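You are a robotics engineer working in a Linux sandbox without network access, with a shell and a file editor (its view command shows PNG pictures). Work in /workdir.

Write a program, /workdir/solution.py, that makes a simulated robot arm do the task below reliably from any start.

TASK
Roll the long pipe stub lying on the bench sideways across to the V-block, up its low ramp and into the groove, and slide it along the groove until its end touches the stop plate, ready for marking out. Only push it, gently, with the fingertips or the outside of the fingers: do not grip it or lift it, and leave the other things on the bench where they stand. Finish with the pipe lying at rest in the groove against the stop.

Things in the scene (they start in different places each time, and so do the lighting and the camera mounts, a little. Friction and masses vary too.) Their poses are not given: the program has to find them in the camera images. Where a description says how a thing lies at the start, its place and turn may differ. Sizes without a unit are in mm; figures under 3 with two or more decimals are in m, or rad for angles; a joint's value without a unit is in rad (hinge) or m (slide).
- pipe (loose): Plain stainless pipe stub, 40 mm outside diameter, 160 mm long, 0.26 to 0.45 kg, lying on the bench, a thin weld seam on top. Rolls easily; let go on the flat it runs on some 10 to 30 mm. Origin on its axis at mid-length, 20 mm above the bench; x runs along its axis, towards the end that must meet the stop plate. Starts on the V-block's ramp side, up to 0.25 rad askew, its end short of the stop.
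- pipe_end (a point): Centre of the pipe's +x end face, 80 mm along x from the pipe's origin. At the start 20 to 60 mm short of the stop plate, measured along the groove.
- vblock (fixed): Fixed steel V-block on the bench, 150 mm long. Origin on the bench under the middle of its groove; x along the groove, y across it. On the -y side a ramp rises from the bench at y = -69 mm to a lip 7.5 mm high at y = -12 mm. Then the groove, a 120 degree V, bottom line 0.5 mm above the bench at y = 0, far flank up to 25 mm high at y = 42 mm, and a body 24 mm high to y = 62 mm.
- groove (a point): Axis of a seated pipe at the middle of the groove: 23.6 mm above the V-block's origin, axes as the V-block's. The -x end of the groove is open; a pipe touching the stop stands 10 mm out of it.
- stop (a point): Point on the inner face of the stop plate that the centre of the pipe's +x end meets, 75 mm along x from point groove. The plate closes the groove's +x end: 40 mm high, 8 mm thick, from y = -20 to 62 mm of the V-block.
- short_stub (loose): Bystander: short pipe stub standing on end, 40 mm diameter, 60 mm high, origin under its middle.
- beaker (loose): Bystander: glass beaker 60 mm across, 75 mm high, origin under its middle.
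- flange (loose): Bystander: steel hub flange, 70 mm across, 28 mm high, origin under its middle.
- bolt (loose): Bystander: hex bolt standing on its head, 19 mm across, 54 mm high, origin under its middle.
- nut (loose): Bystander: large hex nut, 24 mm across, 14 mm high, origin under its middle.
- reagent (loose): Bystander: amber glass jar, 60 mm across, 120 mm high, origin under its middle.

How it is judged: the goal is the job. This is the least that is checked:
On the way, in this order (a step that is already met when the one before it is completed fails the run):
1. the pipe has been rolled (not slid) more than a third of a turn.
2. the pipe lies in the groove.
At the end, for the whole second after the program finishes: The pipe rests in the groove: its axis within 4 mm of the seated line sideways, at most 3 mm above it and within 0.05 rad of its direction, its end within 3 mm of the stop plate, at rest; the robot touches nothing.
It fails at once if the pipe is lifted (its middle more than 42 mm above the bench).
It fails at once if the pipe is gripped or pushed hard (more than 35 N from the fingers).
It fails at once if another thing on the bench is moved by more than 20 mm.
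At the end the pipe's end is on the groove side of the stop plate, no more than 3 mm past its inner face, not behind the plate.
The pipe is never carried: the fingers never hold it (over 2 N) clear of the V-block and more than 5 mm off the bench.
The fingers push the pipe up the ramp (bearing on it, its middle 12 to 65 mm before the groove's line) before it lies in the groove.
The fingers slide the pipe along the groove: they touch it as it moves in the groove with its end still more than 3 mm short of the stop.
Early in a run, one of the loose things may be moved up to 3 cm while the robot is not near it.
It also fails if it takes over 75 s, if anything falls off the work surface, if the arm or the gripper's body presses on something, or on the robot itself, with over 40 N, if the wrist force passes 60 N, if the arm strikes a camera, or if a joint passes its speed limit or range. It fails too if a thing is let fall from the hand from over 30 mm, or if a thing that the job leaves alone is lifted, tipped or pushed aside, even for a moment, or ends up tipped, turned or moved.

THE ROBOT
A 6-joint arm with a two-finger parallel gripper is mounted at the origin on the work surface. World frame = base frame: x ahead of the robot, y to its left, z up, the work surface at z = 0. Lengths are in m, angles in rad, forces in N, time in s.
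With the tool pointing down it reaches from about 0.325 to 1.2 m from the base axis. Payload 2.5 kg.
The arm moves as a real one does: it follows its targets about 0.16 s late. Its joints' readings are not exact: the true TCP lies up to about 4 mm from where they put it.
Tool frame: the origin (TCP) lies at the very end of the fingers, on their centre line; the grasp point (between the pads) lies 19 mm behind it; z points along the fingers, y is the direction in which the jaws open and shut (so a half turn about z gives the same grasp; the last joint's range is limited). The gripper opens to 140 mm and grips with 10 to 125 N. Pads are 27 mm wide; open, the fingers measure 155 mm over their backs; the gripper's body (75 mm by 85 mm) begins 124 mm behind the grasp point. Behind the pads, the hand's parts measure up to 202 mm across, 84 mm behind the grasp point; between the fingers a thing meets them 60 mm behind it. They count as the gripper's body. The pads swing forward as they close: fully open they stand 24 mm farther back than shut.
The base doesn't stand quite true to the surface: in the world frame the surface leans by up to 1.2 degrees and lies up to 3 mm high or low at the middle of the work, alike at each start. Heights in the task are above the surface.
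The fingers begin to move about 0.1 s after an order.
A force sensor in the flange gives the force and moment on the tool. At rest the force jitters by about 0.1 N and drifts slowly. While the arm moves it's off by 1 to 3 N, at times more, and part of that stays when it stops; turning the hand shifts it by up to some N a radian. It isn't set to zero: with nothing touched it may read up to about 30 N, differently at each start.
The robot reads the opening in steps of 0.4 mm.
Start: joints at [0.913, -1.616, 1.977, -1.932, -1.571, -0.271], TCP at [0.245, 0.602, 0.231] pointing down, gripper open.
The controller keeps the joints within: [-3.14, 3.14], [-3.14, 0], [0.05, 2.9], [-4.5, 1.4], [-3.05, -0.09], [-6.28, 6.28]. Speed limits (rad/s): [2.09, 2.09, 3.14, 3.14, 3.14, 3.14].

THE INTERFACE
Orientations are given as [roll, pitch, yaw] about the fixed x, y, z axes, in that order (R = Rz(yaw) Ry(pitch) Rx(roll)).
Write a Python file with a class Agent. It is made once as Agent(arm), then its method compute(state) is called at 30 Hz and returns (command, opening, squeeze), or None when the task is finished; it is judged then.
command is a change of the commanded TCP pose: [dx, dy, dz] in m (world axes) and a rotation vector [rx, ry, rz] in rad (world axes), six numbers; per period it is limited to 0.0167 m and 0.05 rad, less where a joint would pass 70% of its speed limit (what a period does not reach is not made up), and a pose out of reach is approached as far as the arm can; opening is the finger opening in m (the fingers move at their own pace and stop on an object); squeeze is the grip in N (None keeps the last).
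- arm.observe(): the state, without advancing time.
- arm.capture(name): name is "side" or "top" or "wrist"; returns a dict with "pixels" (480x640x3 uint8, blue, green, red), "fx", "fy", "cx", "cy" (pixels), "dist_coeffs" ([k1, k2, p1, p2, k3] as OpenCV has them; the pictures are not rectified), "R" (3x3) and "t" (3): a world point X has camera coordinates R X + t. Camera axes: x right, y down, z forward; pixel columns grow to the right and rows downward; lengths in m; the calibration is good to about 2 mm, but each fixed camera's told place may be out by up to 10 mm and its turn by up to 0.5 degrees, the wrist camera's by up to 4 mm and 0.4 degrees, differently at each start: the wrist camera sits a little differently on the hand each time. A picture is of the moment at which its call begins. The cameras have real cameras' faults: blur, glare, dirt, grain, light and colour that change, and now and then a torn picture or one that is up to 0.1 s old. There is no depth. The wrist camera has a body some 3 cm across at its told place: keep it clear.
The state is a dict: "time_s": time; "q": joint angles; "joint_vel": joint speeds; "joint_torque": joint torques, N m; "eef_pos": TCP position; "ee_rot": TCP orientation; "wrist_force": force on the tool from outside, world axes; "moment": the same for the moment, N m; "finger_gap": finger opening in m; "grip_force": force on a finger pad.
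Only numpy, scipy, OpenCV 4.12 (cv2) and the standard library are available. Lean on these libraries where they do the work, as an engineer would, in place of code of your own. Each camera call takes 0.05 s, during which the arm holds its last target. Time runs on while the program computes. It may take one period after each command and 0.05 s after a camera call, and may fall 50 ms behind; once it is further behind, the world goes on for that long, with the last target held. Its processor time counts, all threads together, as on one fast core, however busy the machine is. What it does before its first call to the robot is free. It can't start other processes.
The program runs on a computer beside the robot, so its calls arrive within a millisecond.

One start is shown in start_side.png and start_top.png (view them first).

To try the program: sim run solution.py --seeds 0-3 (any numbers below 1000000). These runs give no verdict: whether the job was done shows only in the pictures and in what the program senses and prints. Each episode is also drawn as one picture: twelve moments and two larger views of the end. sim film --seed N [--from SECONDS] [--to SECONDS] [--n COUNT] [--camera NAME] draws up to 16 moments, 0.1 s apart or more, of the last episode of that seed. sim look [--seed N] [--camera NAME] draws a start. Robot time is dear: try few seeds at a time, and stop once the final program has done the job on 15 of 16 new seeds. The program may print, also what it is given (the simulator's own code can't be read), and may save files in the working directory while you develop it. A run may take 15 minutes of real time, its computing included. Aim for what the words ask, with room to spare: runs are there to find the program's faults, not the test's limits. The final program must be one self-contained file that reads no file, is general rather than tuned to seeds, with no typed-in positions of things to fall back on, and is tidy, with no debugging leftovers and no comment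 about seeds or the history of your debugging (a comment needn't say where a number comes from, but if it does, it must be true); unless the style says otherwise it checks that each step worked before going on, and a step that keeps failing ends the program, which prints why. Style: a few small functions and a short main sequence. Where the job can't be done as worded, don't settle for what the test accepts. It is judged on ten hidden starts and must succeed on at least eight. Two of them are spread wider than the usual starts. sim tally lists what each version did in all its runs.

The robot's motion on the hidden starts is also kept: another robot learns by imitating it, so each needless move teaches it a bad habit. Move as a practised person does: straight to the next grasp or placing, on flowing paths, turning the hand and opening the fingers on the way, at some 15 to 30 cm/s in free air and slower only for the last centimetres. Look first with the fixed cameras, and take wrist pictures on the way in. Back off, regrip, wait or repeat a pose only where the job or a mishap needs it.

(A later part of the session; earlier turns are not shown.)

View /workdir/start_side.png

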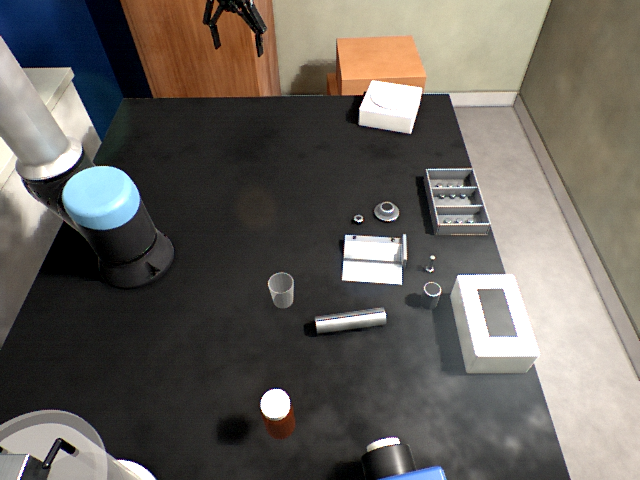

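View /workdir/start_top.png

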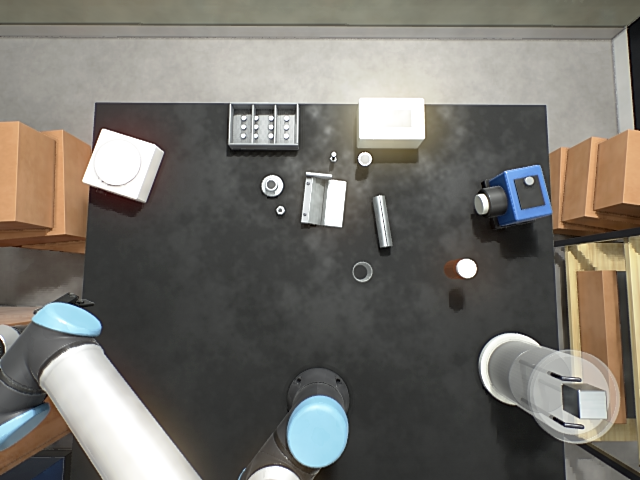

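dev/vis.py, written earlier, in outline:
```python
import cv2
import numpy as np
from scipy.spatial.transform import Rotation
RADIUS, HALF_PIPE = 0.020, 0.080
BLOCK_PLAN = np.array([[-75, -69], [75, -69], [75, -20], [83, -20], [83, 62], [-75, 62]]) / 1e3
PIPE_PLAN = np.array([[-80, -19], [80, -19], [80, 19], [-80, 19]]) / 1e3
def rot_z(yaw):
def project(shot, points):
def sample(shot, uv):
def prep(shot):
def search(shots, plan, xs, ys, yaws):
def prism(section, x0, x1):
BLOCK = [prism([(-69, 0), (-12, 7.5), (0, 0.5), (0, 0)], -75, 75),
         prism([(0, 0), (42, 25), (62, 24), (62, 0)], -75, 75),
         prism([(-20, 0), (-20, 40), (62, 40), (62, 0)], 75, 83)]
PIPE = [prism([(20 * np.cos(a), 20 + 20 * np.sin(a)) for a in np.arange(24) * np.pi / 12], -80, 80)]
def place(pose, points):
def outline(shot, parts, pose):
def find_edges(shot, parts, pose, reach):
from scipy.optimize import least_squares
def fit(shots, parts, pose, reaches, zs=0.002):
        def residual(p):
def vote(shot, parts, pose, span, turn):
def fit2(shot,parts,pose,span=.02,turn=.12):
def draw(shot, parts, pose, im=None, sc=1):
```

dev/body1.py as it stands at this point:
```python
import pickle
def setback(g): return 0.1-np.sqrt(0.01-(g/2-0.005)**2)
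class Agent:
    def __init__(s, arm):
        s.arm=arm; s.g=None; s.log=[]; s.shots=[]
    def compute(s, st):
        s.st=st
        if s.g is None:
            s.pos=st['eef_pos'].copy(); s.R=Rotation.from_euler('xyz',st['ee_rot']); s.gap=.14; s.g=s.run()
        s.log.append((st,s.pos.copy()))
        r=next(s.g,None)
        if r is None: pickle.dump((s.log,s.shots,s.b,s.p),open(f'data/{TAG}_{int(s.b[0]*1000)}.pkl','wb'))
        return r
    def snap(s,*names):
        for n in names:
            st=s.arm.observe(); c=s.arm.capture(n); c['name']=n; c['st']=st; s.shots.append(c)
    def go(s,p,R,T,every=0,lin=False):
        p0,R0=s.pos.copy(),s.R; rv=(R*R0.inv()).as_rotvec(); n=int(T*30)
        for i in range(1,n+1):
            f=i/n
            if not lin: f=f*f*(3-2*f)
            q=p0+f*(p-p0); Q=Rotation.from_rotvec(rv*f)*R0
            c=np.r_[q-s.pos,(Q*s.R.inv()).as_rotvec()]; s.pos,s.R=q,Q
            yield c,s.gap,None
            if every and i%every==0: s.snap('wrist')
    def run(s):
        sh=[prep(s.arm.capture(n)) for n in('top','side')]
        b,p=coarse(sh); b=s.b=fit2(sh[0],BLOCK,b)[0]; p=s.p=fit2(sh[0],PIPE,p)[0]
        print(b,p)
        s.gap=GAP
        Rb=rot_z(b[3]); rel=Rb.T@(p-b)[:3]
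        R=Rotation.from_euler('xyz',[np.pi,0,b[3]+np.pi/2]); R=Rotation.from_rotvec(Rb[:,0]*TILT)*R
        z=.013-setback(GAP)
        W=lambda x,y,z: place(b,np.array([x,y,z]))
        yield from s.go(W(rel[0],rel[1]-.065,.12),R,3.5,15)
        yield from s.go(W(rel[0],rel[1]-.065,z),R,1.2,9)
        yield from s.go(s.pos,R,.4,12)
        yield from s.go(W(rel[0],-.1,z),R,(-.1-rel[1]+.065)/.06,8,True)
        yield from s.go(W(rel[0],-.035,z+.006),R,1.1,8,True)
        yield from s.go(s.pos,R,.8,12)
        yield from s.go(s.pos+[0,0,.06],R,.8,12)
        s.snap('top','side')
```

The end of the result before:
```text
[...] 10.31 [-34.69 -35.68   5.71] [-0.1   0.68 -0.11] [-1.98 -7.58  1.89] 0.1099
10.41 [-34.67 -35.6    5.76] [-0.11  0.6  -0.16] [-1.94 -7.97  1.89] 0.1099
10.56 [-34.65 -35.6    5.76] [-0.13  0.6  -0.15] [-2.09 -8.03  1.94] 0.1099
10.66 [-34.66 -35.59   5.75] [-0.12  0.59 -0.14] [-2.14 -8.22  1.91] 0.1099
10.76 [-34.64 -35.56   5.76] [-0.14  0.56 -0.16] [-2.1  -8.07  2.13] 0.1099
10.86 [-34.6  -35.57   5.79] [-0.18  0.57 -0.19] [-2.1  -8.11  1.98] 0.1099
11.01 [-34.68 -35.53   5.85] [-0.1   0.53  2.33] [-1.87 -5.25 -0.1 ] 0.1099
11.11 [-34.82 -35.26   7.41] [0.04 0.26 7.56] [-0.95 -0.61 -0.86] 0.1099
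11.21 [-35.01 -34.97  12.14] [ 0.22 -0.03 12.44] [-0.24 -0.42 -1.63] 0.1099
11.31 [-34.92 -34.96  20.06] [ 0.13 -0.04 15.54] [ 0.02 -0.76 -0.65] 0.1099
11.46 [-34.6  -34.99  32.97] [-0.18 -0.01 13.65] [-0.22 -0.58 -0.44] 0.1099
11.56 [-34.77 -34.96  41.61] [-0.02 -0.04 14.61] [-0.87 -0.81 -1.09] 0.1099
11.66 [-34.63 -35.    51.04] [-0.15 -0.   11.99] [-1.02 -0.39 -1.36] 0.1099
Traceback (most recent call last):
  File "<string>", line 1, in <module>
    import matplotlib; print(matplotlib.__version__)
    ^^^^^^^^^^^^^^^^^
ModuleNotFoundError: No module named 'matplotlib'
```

```bash
cd /workdir; python3 - <<'E'
s=open('dev/body1.py').read()
i=s.index("        yield from s.go(W(rel[0],-.1,z)")
s=s[:i]+'''        F0=s.st['wrist_force'].copy()
        sk=p[3]-b[3]
        for k in range(1,15):
            t=-min(k,14)*.045
            Q=Rotation.from_rotvec(Rb[:,0]*t)*R
            tip=W(rel[0]-sk*max(k*.008-.02,0)*.7,rel[1]-.055+k*.008,.013)
            for c in s.go(tip+Q.apply([0,0,setback(GAP)]),Q,.3,9,True):
                yield c
                if np.linalg.norm(s.st['wrist_force']-F0)>14: break
            else: continue
            print('force stop'); break
        yield from s.go(s.pos+[0,-.01,.03],s.R,.6,12)
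'''
open('dev/body2.py','w').write(s)
E
mk(){ (sed '/^if __name__/,$d' dev/vis.py; echo "$1"; cat dev/$2) > dev/exp.py; }; mk "TAG='b';GAP=.11;TILT=0." body2.py; sim run dev/exp.py --seeds 4,9,5,10
cat > dev/t.py <<'E'
import pickle,sys,numpy as np
sys.path.insert(0,'dev'); from vis import *
np.set_printoptions(precision=1,suppress=True,linewidth=200)
for f in sys.argv[1:]:
  log,shots,b,p=pickle.load(open(f,'rb')); print(f)
  Rb=rot_z(b[3]); F=np.array([l[0]['wrist_force'] for l in log])@Rb; T=np.array([l[0]['time_s'] for l in log])
  F-=F[150:153].mean(0); ims=[]
  for s in shots[7:]:
    if s['name']!='wrist': continue
    prep(s); p,sc=fit2(s,PIPE,p,.012,.1); st=s['st']; i=np.searchsorted(T,st['time_s'])
    R=Rotation.from_euler('xyz',st['ee_rot']).as_matrix()
    print(round(st['time_s'],2),'tilt %.0f'%np.degrees(np.arcsin((Rb.T@R)[1,2])),Rb.T@(st['eef_pos']-b[:3])*1e3,'pipe',(Rb.T@(p-b)[:3])[:2]*1e3,'%.3f %.2f'%(p[3]-b[3],sc),F[i-3:i+3].mean(0))
    im=s['pixels'].copy(); draw(s,PIPE,p,im); ims.append(cv2.resize(im,(400,300),interpolation=cv2.INTER_AREA))
  while len(ims)%5: ims.append(ims[0]*0)
  cv2.imwrite('pics/t_'+f[5:-4]+'.png',np.vstack([np.hstack(ims[i:i+5]) for i in range(0,len(ims),5)]))
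E
python3 dev/t.py data/b_*
```

```text
seed 4: ran (11.18 s, 0.05 s of it while the program computed)
  peaks (forces smoothed over 0.04 s; joint_speed as a share of its limit): {'wrist_N': 13.46, 'joint_speed': 0.42}
  printed:
    [ 0.6281126   0.05593923  0.         -0.14      ] [ 0.55951339 -0.16882361  0.         -0.292     ]
    force stop
seed 9: ran (10.32 s, 0.06 s of it while the program computed)
  peaks (forces smoothed over 0.04 s; joint_speed as a share of its limit): {'wrist_N': 15.41, 'joint_speed': 0.36}
  printed:
    [0.59361765 0.11055798 0.         0.072     ] [ 0.57187093 -0.07141963  0.          0.288     ]
    force stop
seed 5: ran (10.79 s, 0.11 s of it while the program computed)
  peaks (forces smoothed over 0.04 s; joint_speed as a share of its limit): {'wrist_N': 17.19, 'joint_speed': 0.43}
  printed:
    [ 0.59456169  0.08204089  0.         -0.072     ] [ 0.52003824 -0.14536254  0.         -0.3       ]
    force stop
seed 10: ran (11.71 s, 0.07 s of it while the program computed)
  peaks (forces smoothed over 0.04 s; joint_speed as a share of its limit): {'wrist_N': 14.43, 'joint_speed': 0.53}
  printed:
    [ 0.53433813  0.01007981  0.         -0.108     ] [ 0.46236303 -0.24067066  0.          0.056     ]
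    force stop
seed 4 drawn, picture: /workdir/pics/film_18_4.png
seed 5 drawn, picture: /workdir/pics/film_18_5.png
seed 9 drawn, picture: /workdir/pics/film_18_9.png
seed 10 drawn, picture: /workdir/pics/film_18_10.png
4 run
data/b_534.pkl
4.33 tilt -0 [ -44.4 -322.1  113.8] pipe [ -43.6 -262.6] 0.171 0.79 [0.7 0.4 0.1]
4.67 tilt -0 [ -44.3 -322.2   81.6] pipe [ -43.6 -262.6] 0.174 0.78 [ 0.6 -0.2 -0.7]
5.03 tilt -0 [ -44.4 -322.2   38.2] pipe [ -43.6 -262.6] 0.174 0.76 [ 0.7 -0.3 -0.8]
5.38 tilt 0 [ -44.6 -322.     6. ] pipe [ -44.4 -262.7] 0.174 0.70 [ 1.4  0.3 -1. ]
5.83 tilt 0 [ -44.5 -322.    -0.4] pipe [ -44.4 -262.7] 0.174 0.71 [ 0. -0.  0.]
6.17 tilt -1 [ -44.5 -313.3   -0.4] pipe [ -44.5 -262.3] 0.174 0.64 [ 0.7 -0.5 -0.9]
6.53 tilt -4 [ -44.5 -301.1   -0.4] pipe [ -44.6 -257.1] 0.174 0.58 [ 1.  -0.3 -0.3]
6.88 tilt -6 [ -44.7 -293.7   -0.2] pipe [ -46.  -249.2] 0.174 0.59 [ 1.1 -0.5 -0.2]
7.22 tilt -9 [ -45.4 -286.3   -0.1] pipe [ -47.1 -240.5] 0.171 0.60 [ 1.4 -0.9 -0. ]
7.58 tilt -12 [ -46.3 -278.9   -0. ] pipe [ -48.4 -233. ] 0.171 0.62 [ 1.  -1.1  0.1]
7.92 tilt -14 [ -47.1 -271.5    0.2] pipe [ -49.6 -223.4] 0.174 0.70 [ 0.8 -1.5  0.3]
8.28 tilt -17 [ -48.  -264.2    0.4] pipe [ -51.1 -215.2] 0.171 0.68 [ 0.7 -1.2  1.2]
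8.62 tilt -19 [ -48.9 -256.8    0.6] pipe [ -63.2 -208.3] 0.171 0.53 [ 0.8 -2.   1.7]
8.97 tilt -22 [ -49.7 -249.4    0.9] pipe [ -53.9 -198.6] 0.164 0.66 [ 0.8 -3.6  3.4]
9.32 tilt -25 [ -50.6 -242.2    1.3] pipe [ -53.4 -194.1] 0.097 0.62 [-0.  -5.2  5.5]
9.68 tilt -27 [ -51.4 -234.8    1.8] pipe [ -52.6 -190.6] 0.011 0.60 [-0.1 -6.3  9.3]
10.16 tilt -29 [ -52.  -233.4   12.8] pipe [ -52.3 -185.8] 0.004 0.57 [ 0.6 -0.6 -0.4]
data/b_593.pkl
4.31 tilt -0 [ -34.6 -244.9  113.8] pipe [ -42.3 -184.9] 0.216 0.31 [-0.2  0.6  0.4]
4.66 tilt -0 [ -34.5 -245.1   81.6] pipe [ -42.3 -184.9] 0.216 0.32 [-0.2  0.1  0.2]
5.01 tilt 0 [ -34.6 -245.    38.2] pipe [ -42.3 -184.9] 0.213 0.32 [-0.1  0.1 -0.2]
5.36 tilt 0 [ -34.8 -244.9    6. ] pipe [ -41.4 -185.1] 0.216 0.31 [ 0.3 -0.3 -0.7]
5.81 tilt 0 [ -34.8 -244.9   -0.3] pipe [ -41.4 -185.1] 0.216 0.33 [-0.1 -0.1 -0.1]
6.16 tilt -1 [ -34.7 -236.2   -0.4] pipe [ -41.4 -185.1] 0.216 0.32 [ 0.3 -0.8 -0.3]
6.51 tilt -4 [ -34.8 -223.9   -0.4] pipe [ -43.2 -176.9] 0.216 0.30 [ 0.1  0.2 -0.3]
6.86 tilt -6 [ -34.9 -216.6   -0.2] pipe [ -45.1 -179.8] 0.216 0.30 [-0.2 -0.7  0. ]
7.21 tilt -9 [ -35.8 -209.2   -0.1] pipe [ -46.2 -167.3] 0.246 0.21 [ 0.2 -1.3  0.2]
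7.56 tilt -12 [ -36.9 -201.9    0.1] pipe [ -48.4 -153.5] 0.209 0.28 [-0.3 -1.4  1. ]
7.91 tilt -14 [ -38.  -194.8    0.4] pipe [ -50.1 -145.6] 0.206 0.26 [-0.4 -4.2  4.1]
8.26 tilt -17 [ -38.9 -187.7    1. ] pipe [ -50.6 -139.2] 0.156 0.27 [-1.  -7.4  9.4]
8.78 tilt -19 [ -40.8 -185.3   11.8] pipe [ -50.2 -134. ] 0.123 0.28 [ 0.5  0.7 -0.8]
data/b_594.pkl
4.36 tilt -0 [ -57.8 -297.2  113.7] pipe [ -52.6 -232.2] -0.225 0.69 [-0.4  1.5  0.8]
4.71 tilt -0 [ -57.8 -297.3   81.5] pipe [ -52.5 -231.8] -0.225 0.66 [-0.7  1.2 -0.4]
5.06 tilt -0 [ -57.8 -297.3   38.1] pipe [ -52.5 -231.8] -0.225 0.68 [-0.6  1.5  0. ]
5.41 tilt 0 [ -58.  -297.2    6. ] pipe [ -52.6 -232.2] -0.228 0.66 [-0.1  0.9 -0.8]
5.86 tilt -0 [ -58.  -297.2   -0.4] pipe [ -52.6 -232.2] -0.225 0.68 [-0.  -0.1  0.1]
6.21 tilt -1 [ -57.9 -288.5   -0.4] pipe [ -52.5 -231.8] -0.225 0.61 [-0.8  0.7 -0.3]
6.56 tilt -4 [ -57.9 -276.3   -0.4] pipe [ -51.1 -225.2] -0.211 0.46 [ 0.1  0.7 -0.3]
6.91 tilt -6 [ -57.6 -268.8   -0.3] pipe [ -49.3 -217. ] -0.225 0.46 [-0.5  0.8 -0.4]
7.26 tilt -9 [ -56.6 -261.4   -0.2] pipe [ -47.4 -208.8] -0.225 0.50 [-0.8  0.6  0.1]
7.61 tilt -12 [ -55.3 -254.1   -0. ] pipe [ -45.6 -201. ] -0.231 0.48 [-0.8  0.7  0. ]
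7.96 tilt -14 [ -53.9 -246.8    0.3] pipe [ -43.8 -193.2] -0.181 0.29 [-0.6  0.7  0.8]
8.31 tilt -17 [ -52.3 -239.7    0.7] pipe [ -42.2 -184.7] -0.218 0.41 [-1.  -2.5  4.9]
8.66 tilt -19 [ -50.3 -232.7    1.5] pipe [ -42.1 -180.2] -0.151 0.37 [ 0.1 -4.9 10. ]
9.24 tilt -22 [ -50.2 -228.5   12.1] pipe [ -42.  -174.6] -0.085 0.33 [-0.4  3.4 -1.1]
data/b_628.pkl
4.3 tilt -0 [ -36.4 -297.1  113.8] pipe [ -26.3 -234.1] -0.149 0.75 [ 0.3 -0.4  0. ]
4.65 tilt -0 [ -36.3 -297.2   81.6] pipe [ -26.7 -234. ] -0.145 0.76 [ 0.6 -0.   0. ]
5.0 tilt -0 [ -36.4 -297.2   38.2] pipe [ -26.7 -233.7] -0.149 0.73 [-0.1  0.5 -0.2]
5.35 tilt 0 [ -36.6 -297.1    6. ] pipe [ -27.9 -233.5] -0.149 0.68 [-0.1 -0.1 -0.2]
5.8 tilt 0 [ -36.6 -297.1   -0.4] pipe [ -28.3 -233.4] -0.149 0.68 [-0.1 -0.1 -0.1]
6.15 tilt -1 [ -36.5 -288.4   -0.4] pipe [ -28.2 -233. ] -0.149 0.69 [ 0.2 -0.5 -0.3]
6.5 tilt -4 [ -36.5 -276.3   -0.3] pipe [ -28.  -231.8] -0.149 0.60 [-0.1 -0.8  0.2]
6.85 tilt -6 [ -36.3 -268.7   -0.3] pipe [ -26.7 -223.1] -0.145 0.59 [ 0.4 -0.3  0.6]
7.2 tilt -9 [ -35.7 -261.3   -0.2] pipe [ -25.5 -214.8] -0.149 0.54 [ 0.5 -0.4  0.8]
7.55 tilt -12 [ -34.8 -253.9   -0.1] pipe [ -23.8 -206.5] -0.149 0.60 [-0.3 -0.4  0.9]
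7.9 tilt -14 [ -33.9 -246.6    0.1] pipe [ -22.9 -197.8] -0.145 0.52 [0.5 0.2 1.3]
8.25 tilt -17 [ -33.  -239.2    0.3] pipe [ -21.7 -189.1] -0.149 0.59 [ 0.  -0.2  2. ]
8.6 tilt -19 [ -32.  -231.9    0.7] pipe [ -20.4 -180.8] -0.149 0.61 [-0.5 -1.4  2.7]
8.95 tilt -22 [ -30.8 -224.7    1.2] pipe [ -17.2 -175.6] -0.165 0.33 [-0.2 -3.9  8.1]
9.63 tilt -25 [ -29.9 -218.5   12.4] pipe [ -19.3 -166.5] -0.049 0.64 [0.3 1.1 1.4]
```

View /workdir/pics/t_b_594.png

```bash
cd /workdir; python3 - <<'E'
import pickle,cv2,numpy as np,glob
ims=[]
for f in sorted(glob.glob('data/b_*')):
    log,shots,b,p=pickle.load(open(f,'rb'))
    ims.append(np.hstack([shots[i]['pixels'] for i in (8,12,-2)]))
cv2.imwrite('pics/x.png',np.vstack(ims))
np.set_printoptions(precision=2,suppress=True,linewidth=200)
import sys; sys.path.insert(0,'dev'); from vis import *
for f in ['data/b_534.pkl','data/b_594.pkl']:
    log,shots,b,p=pickle.load(open(f,'rb')); Rb=rot_z(b[3])
    F=np.array([np.r_[l[0]['wrist_force']@Rb,l[0]['moment']@Rb] for l in log]); F-=F[150:153].mean(0)
    for i in range(len(log)-65,len(log)-10,2): print(round(log[i][0]['time_s'],2),F[i],(log[i][1]-log[i][0]['eef_pos'])@Rb*1e3)
E
```

View /workdir/pics/x.png

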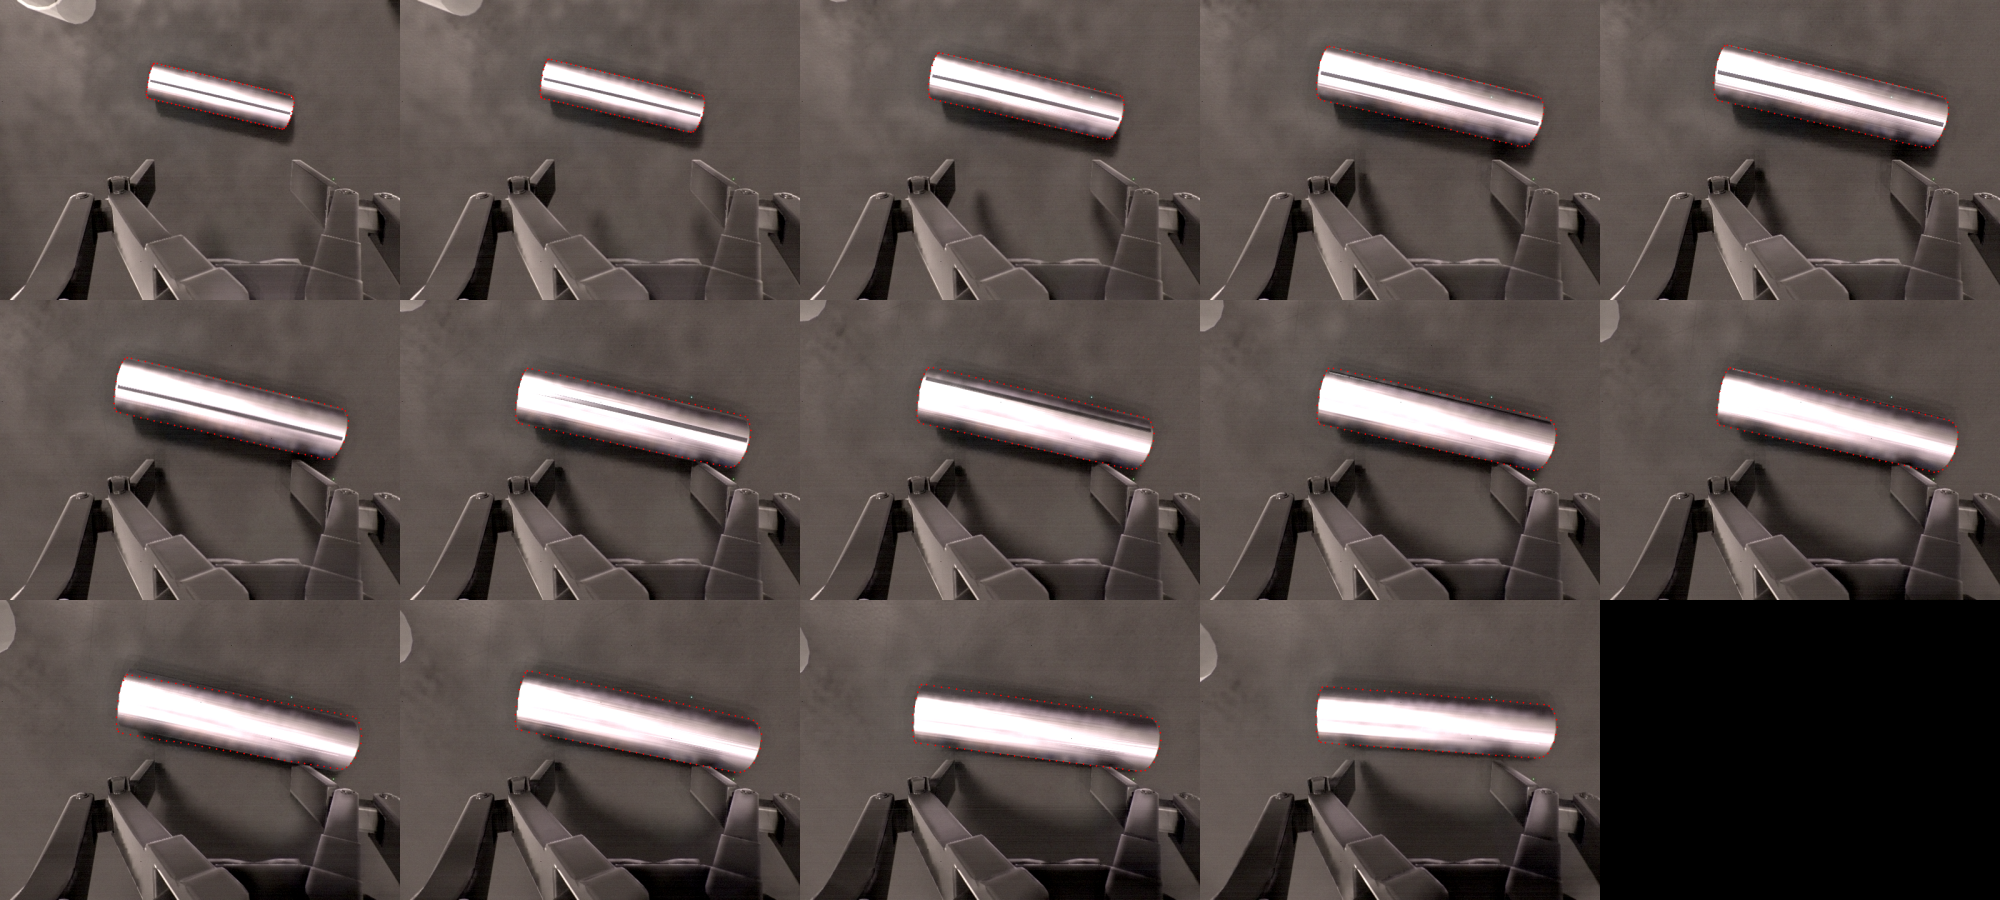

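```text
7.92 [ 1.41 -1.78  0.62  0.34  0.04  0.05] [-0.6   3.89 -0.06]
8.04 [ 0.82 -0.98 -0.45  0.58  0.05  0.01] [-0.37  2.88  0.06]
8.11 [ 0.31 -0.02 -0.32  0.56  0.05  0.01] [-0.46  3.35  0.03]
8.18 [ 1.   -1.6   1.77  0.03  0.16  0.1 ] [-0.53  3.71 -0.01]
8.24 [ 0.3  -1.33  1.94  0.06  0.06  0.11] [-0.66  3.98 -0.14]
8.36 [0.66 0.31 0.26 0.76 0.04 0.  ] [-0.41  2.73 -0.03]
8.43 [ 0.71 -0.57  0.23  0.7   0.02  0.01] [-0.42  3.09  0.07]
8.49 [ 1.29 -0.73 -0.41  0.71  0.04  0.01] [-0.43  3.45  0.11]
8.56 [ 0.63 -2.77  2.43 -0.19  0.18  0.14] [-0.59  3.86 -0.09]
8.62 [ 0.94 -2.34  2.57  0.14  0.1   0.1 ] [-0.68  4.03 -0.17]
8.74 [ 0.79 -0.78 -0.12  0.62  0.06  0.05] [-0.44  3.   -0.03]
8.81 [ 0.27 -2.39 -0.39  0.52  0.08  0.03] [-0.49  3.4   0.01]
8.88 [ 0.53 -3.41  3.33 -0.35  0.25  0.15] [-0.65  3.81 -0.13]
8.94 [ 0.61 -3.56  2.96 -0.27  0.24  0.15] [-0.76  4.06 -0.22]
9.06 [ 1.7  -3.37  3.15 -0.25  0.31  0.15] [-0.6   3.01 -0.27]
9.12 [ 0.26 -4.66  4.27 -0.6   0.57  0.08] [-0.64  3.48 -0.27]
9.19 [ 0.04 -4.38  4.9  -0.85  0.71  0.1 ] [-0.76  3.95 -0.35]
9.26 [-0.2  -5.23  5.47 -1.    0.76  0.11] [-0.81  4.17 -0.38]
9.32 [ 0.37 -5.41  4.78 -1.03  0.78  0.13] [-0.82  4.28 -0.39]
9.44 [-0.33 -5.31  6.69 -1.1   0.77  0.11] [-0.71  3.42 -0.44]
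9.51 [ 0.11 -5.57  6.08 -1.12  0.8   0.12] [-0.82  3.88 -0.45]
9.57 [-0.07 -5.65  6.97 -1.43  0.86  0.14] [-0.88  4.23 -0.52]
9.64 [-0.72 -5.24  8.11 -1.59  0.88  0.14] [-0.94  4.39 -0.54]
9.76 [ 0.26 -7.85 12.2  -2.67  0.48 -0.04] [-1.02  3.57 -0.84]
9.82 [-0.5  -8.34 12.72 -2.98  0.39 -0.04] [-0.99  2.15 -0.01]
9.89 [ 1.75 -5.57  8.26 -1.63 -0.29  0.22] [-0.87  0.5   2.4 ]
9.96 [ 0.71 -0.49 -0.38  1.26  0.07 -0.03] [-0.38 -1.36  5.68]
10.03 [ 0.17  0.04 -1.88  1.23  0.05 -0.02] [ 0.32 -2.64  8.57]
7.06 [-0.87  1.17 -0.11  0.39  0.03 -0.06] [0.47 3.12 0.08]
7.12 [-1.05 -0.72  0.98 -0.03  0.03 -0.12] [0.49 3.56 0.01]
7.19 [-1.07  0.73  0.8   0.2   0.02 -0.1 ] [ 0.47  3.83 -0.05]
7.26 [-0.73 -0.07  0.15  0.32  0.04 -0.06] [0.55 3.85 0.  ]
7.38 [ 0.2   1.35 -0.89  0.57 -0.02 -0.05] [0.46 2.89 0.05]
7.44 [-1.11  0.82  0.18  0.41  0.06 -0.11] [0.57 3.32 0.07]
7.51 [-0.55  0.45  1.07  0.    0.02 -0.19] [ 0.48  3.74 -0.03]
7.58 [-0.62  0.51 -0.28  0.29 -0.01 -0.11] [ 0.49  3.9  -0.08]
7.69 [-1.26  1.16 -0.23  0.55  0.03 -0.08] [0.39 2.74 0.01]
7.76 [-0.46  1.72 -0.54  0.62  0.03 -0.07] [0.51 3.15 0.05]
7.83 [-1.12 -0.    0.14  0.07  0.01 -0.19] [0.51 3.62 0.02]
7.89 [-0.65 -0.28  2.15 -0.2  -0.01 -0.24] [ 0.4   3.95 -0.13]
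7.96 [-0.77  0.83  0.38  0.21 -0.05 -0.18] [ 0.36  4.04 -0.17]
8.07 [-0.39  2.18 -0.14  0.76  0.03 -0.11] [ 0.4   2.99 -0.01]
8.14 [-0.44  1.61 -0.18  0.59  0.03 -0.15] [0.52 3.39 0.05]
8.21 [-2.16 -1.76  3.68 -0.68  0.15 -0.4 ] [ 0.43  3.87 -0.13]
8.28 [-1.03 -1.65  4.1  -0.9  -0.14 -0.38] [ 0.17  4.28 -0.39]
8.39 [ 0.26 -3.2   5.9  -1.48 -0.5  -0.4 ] [-0.25  3.41 -0.65]
8.46 [-0.25 -2.89  6.14 -1.59 -0.53 -0.45] [-0.37  3.9  -0.76]
8.53 [-0.18 -4.35  7.47 -1.89 -0.61 -0.42] [-0.45  4.37 -0.87]
8.59 [ 0.1  -3.76  8.72 -2.15 -0.72 -0.48] [-0.49  4.65 -0.94]
8.66 [-0.26 -5.06 10.2  -2.52 -0.76 -0.53] [-0.61  4.8  -1.08]
8.78 [-0.11 -6.37 12.16 -3.06 -0.81 -0.64] [-0.97  4.09 -1.3 ]
8.84 [-0.38 -7.12 13.34 -3.38 -0.83 -0.64] [-0.98  4.61 -1.38]
8.91 [ 0.07 -7.32 12.37 -3.37 -1.06 -0.57] [-1.25  2.97 -0.47]
8.97 [ 1.67 -5.23  9.44 -2.43 -1.31 -0.31] [-1.33  1.05  1.99]
9.04 [-0.1   2.79 -0.44  0.87 -0.23 -0.09] [-0.78 -0.99  5.36]
9.11 [-0.71  4.24 -1.86  1.36  0.02 -0.1 ] [ 0.15 -2.53  8.5 ]
```

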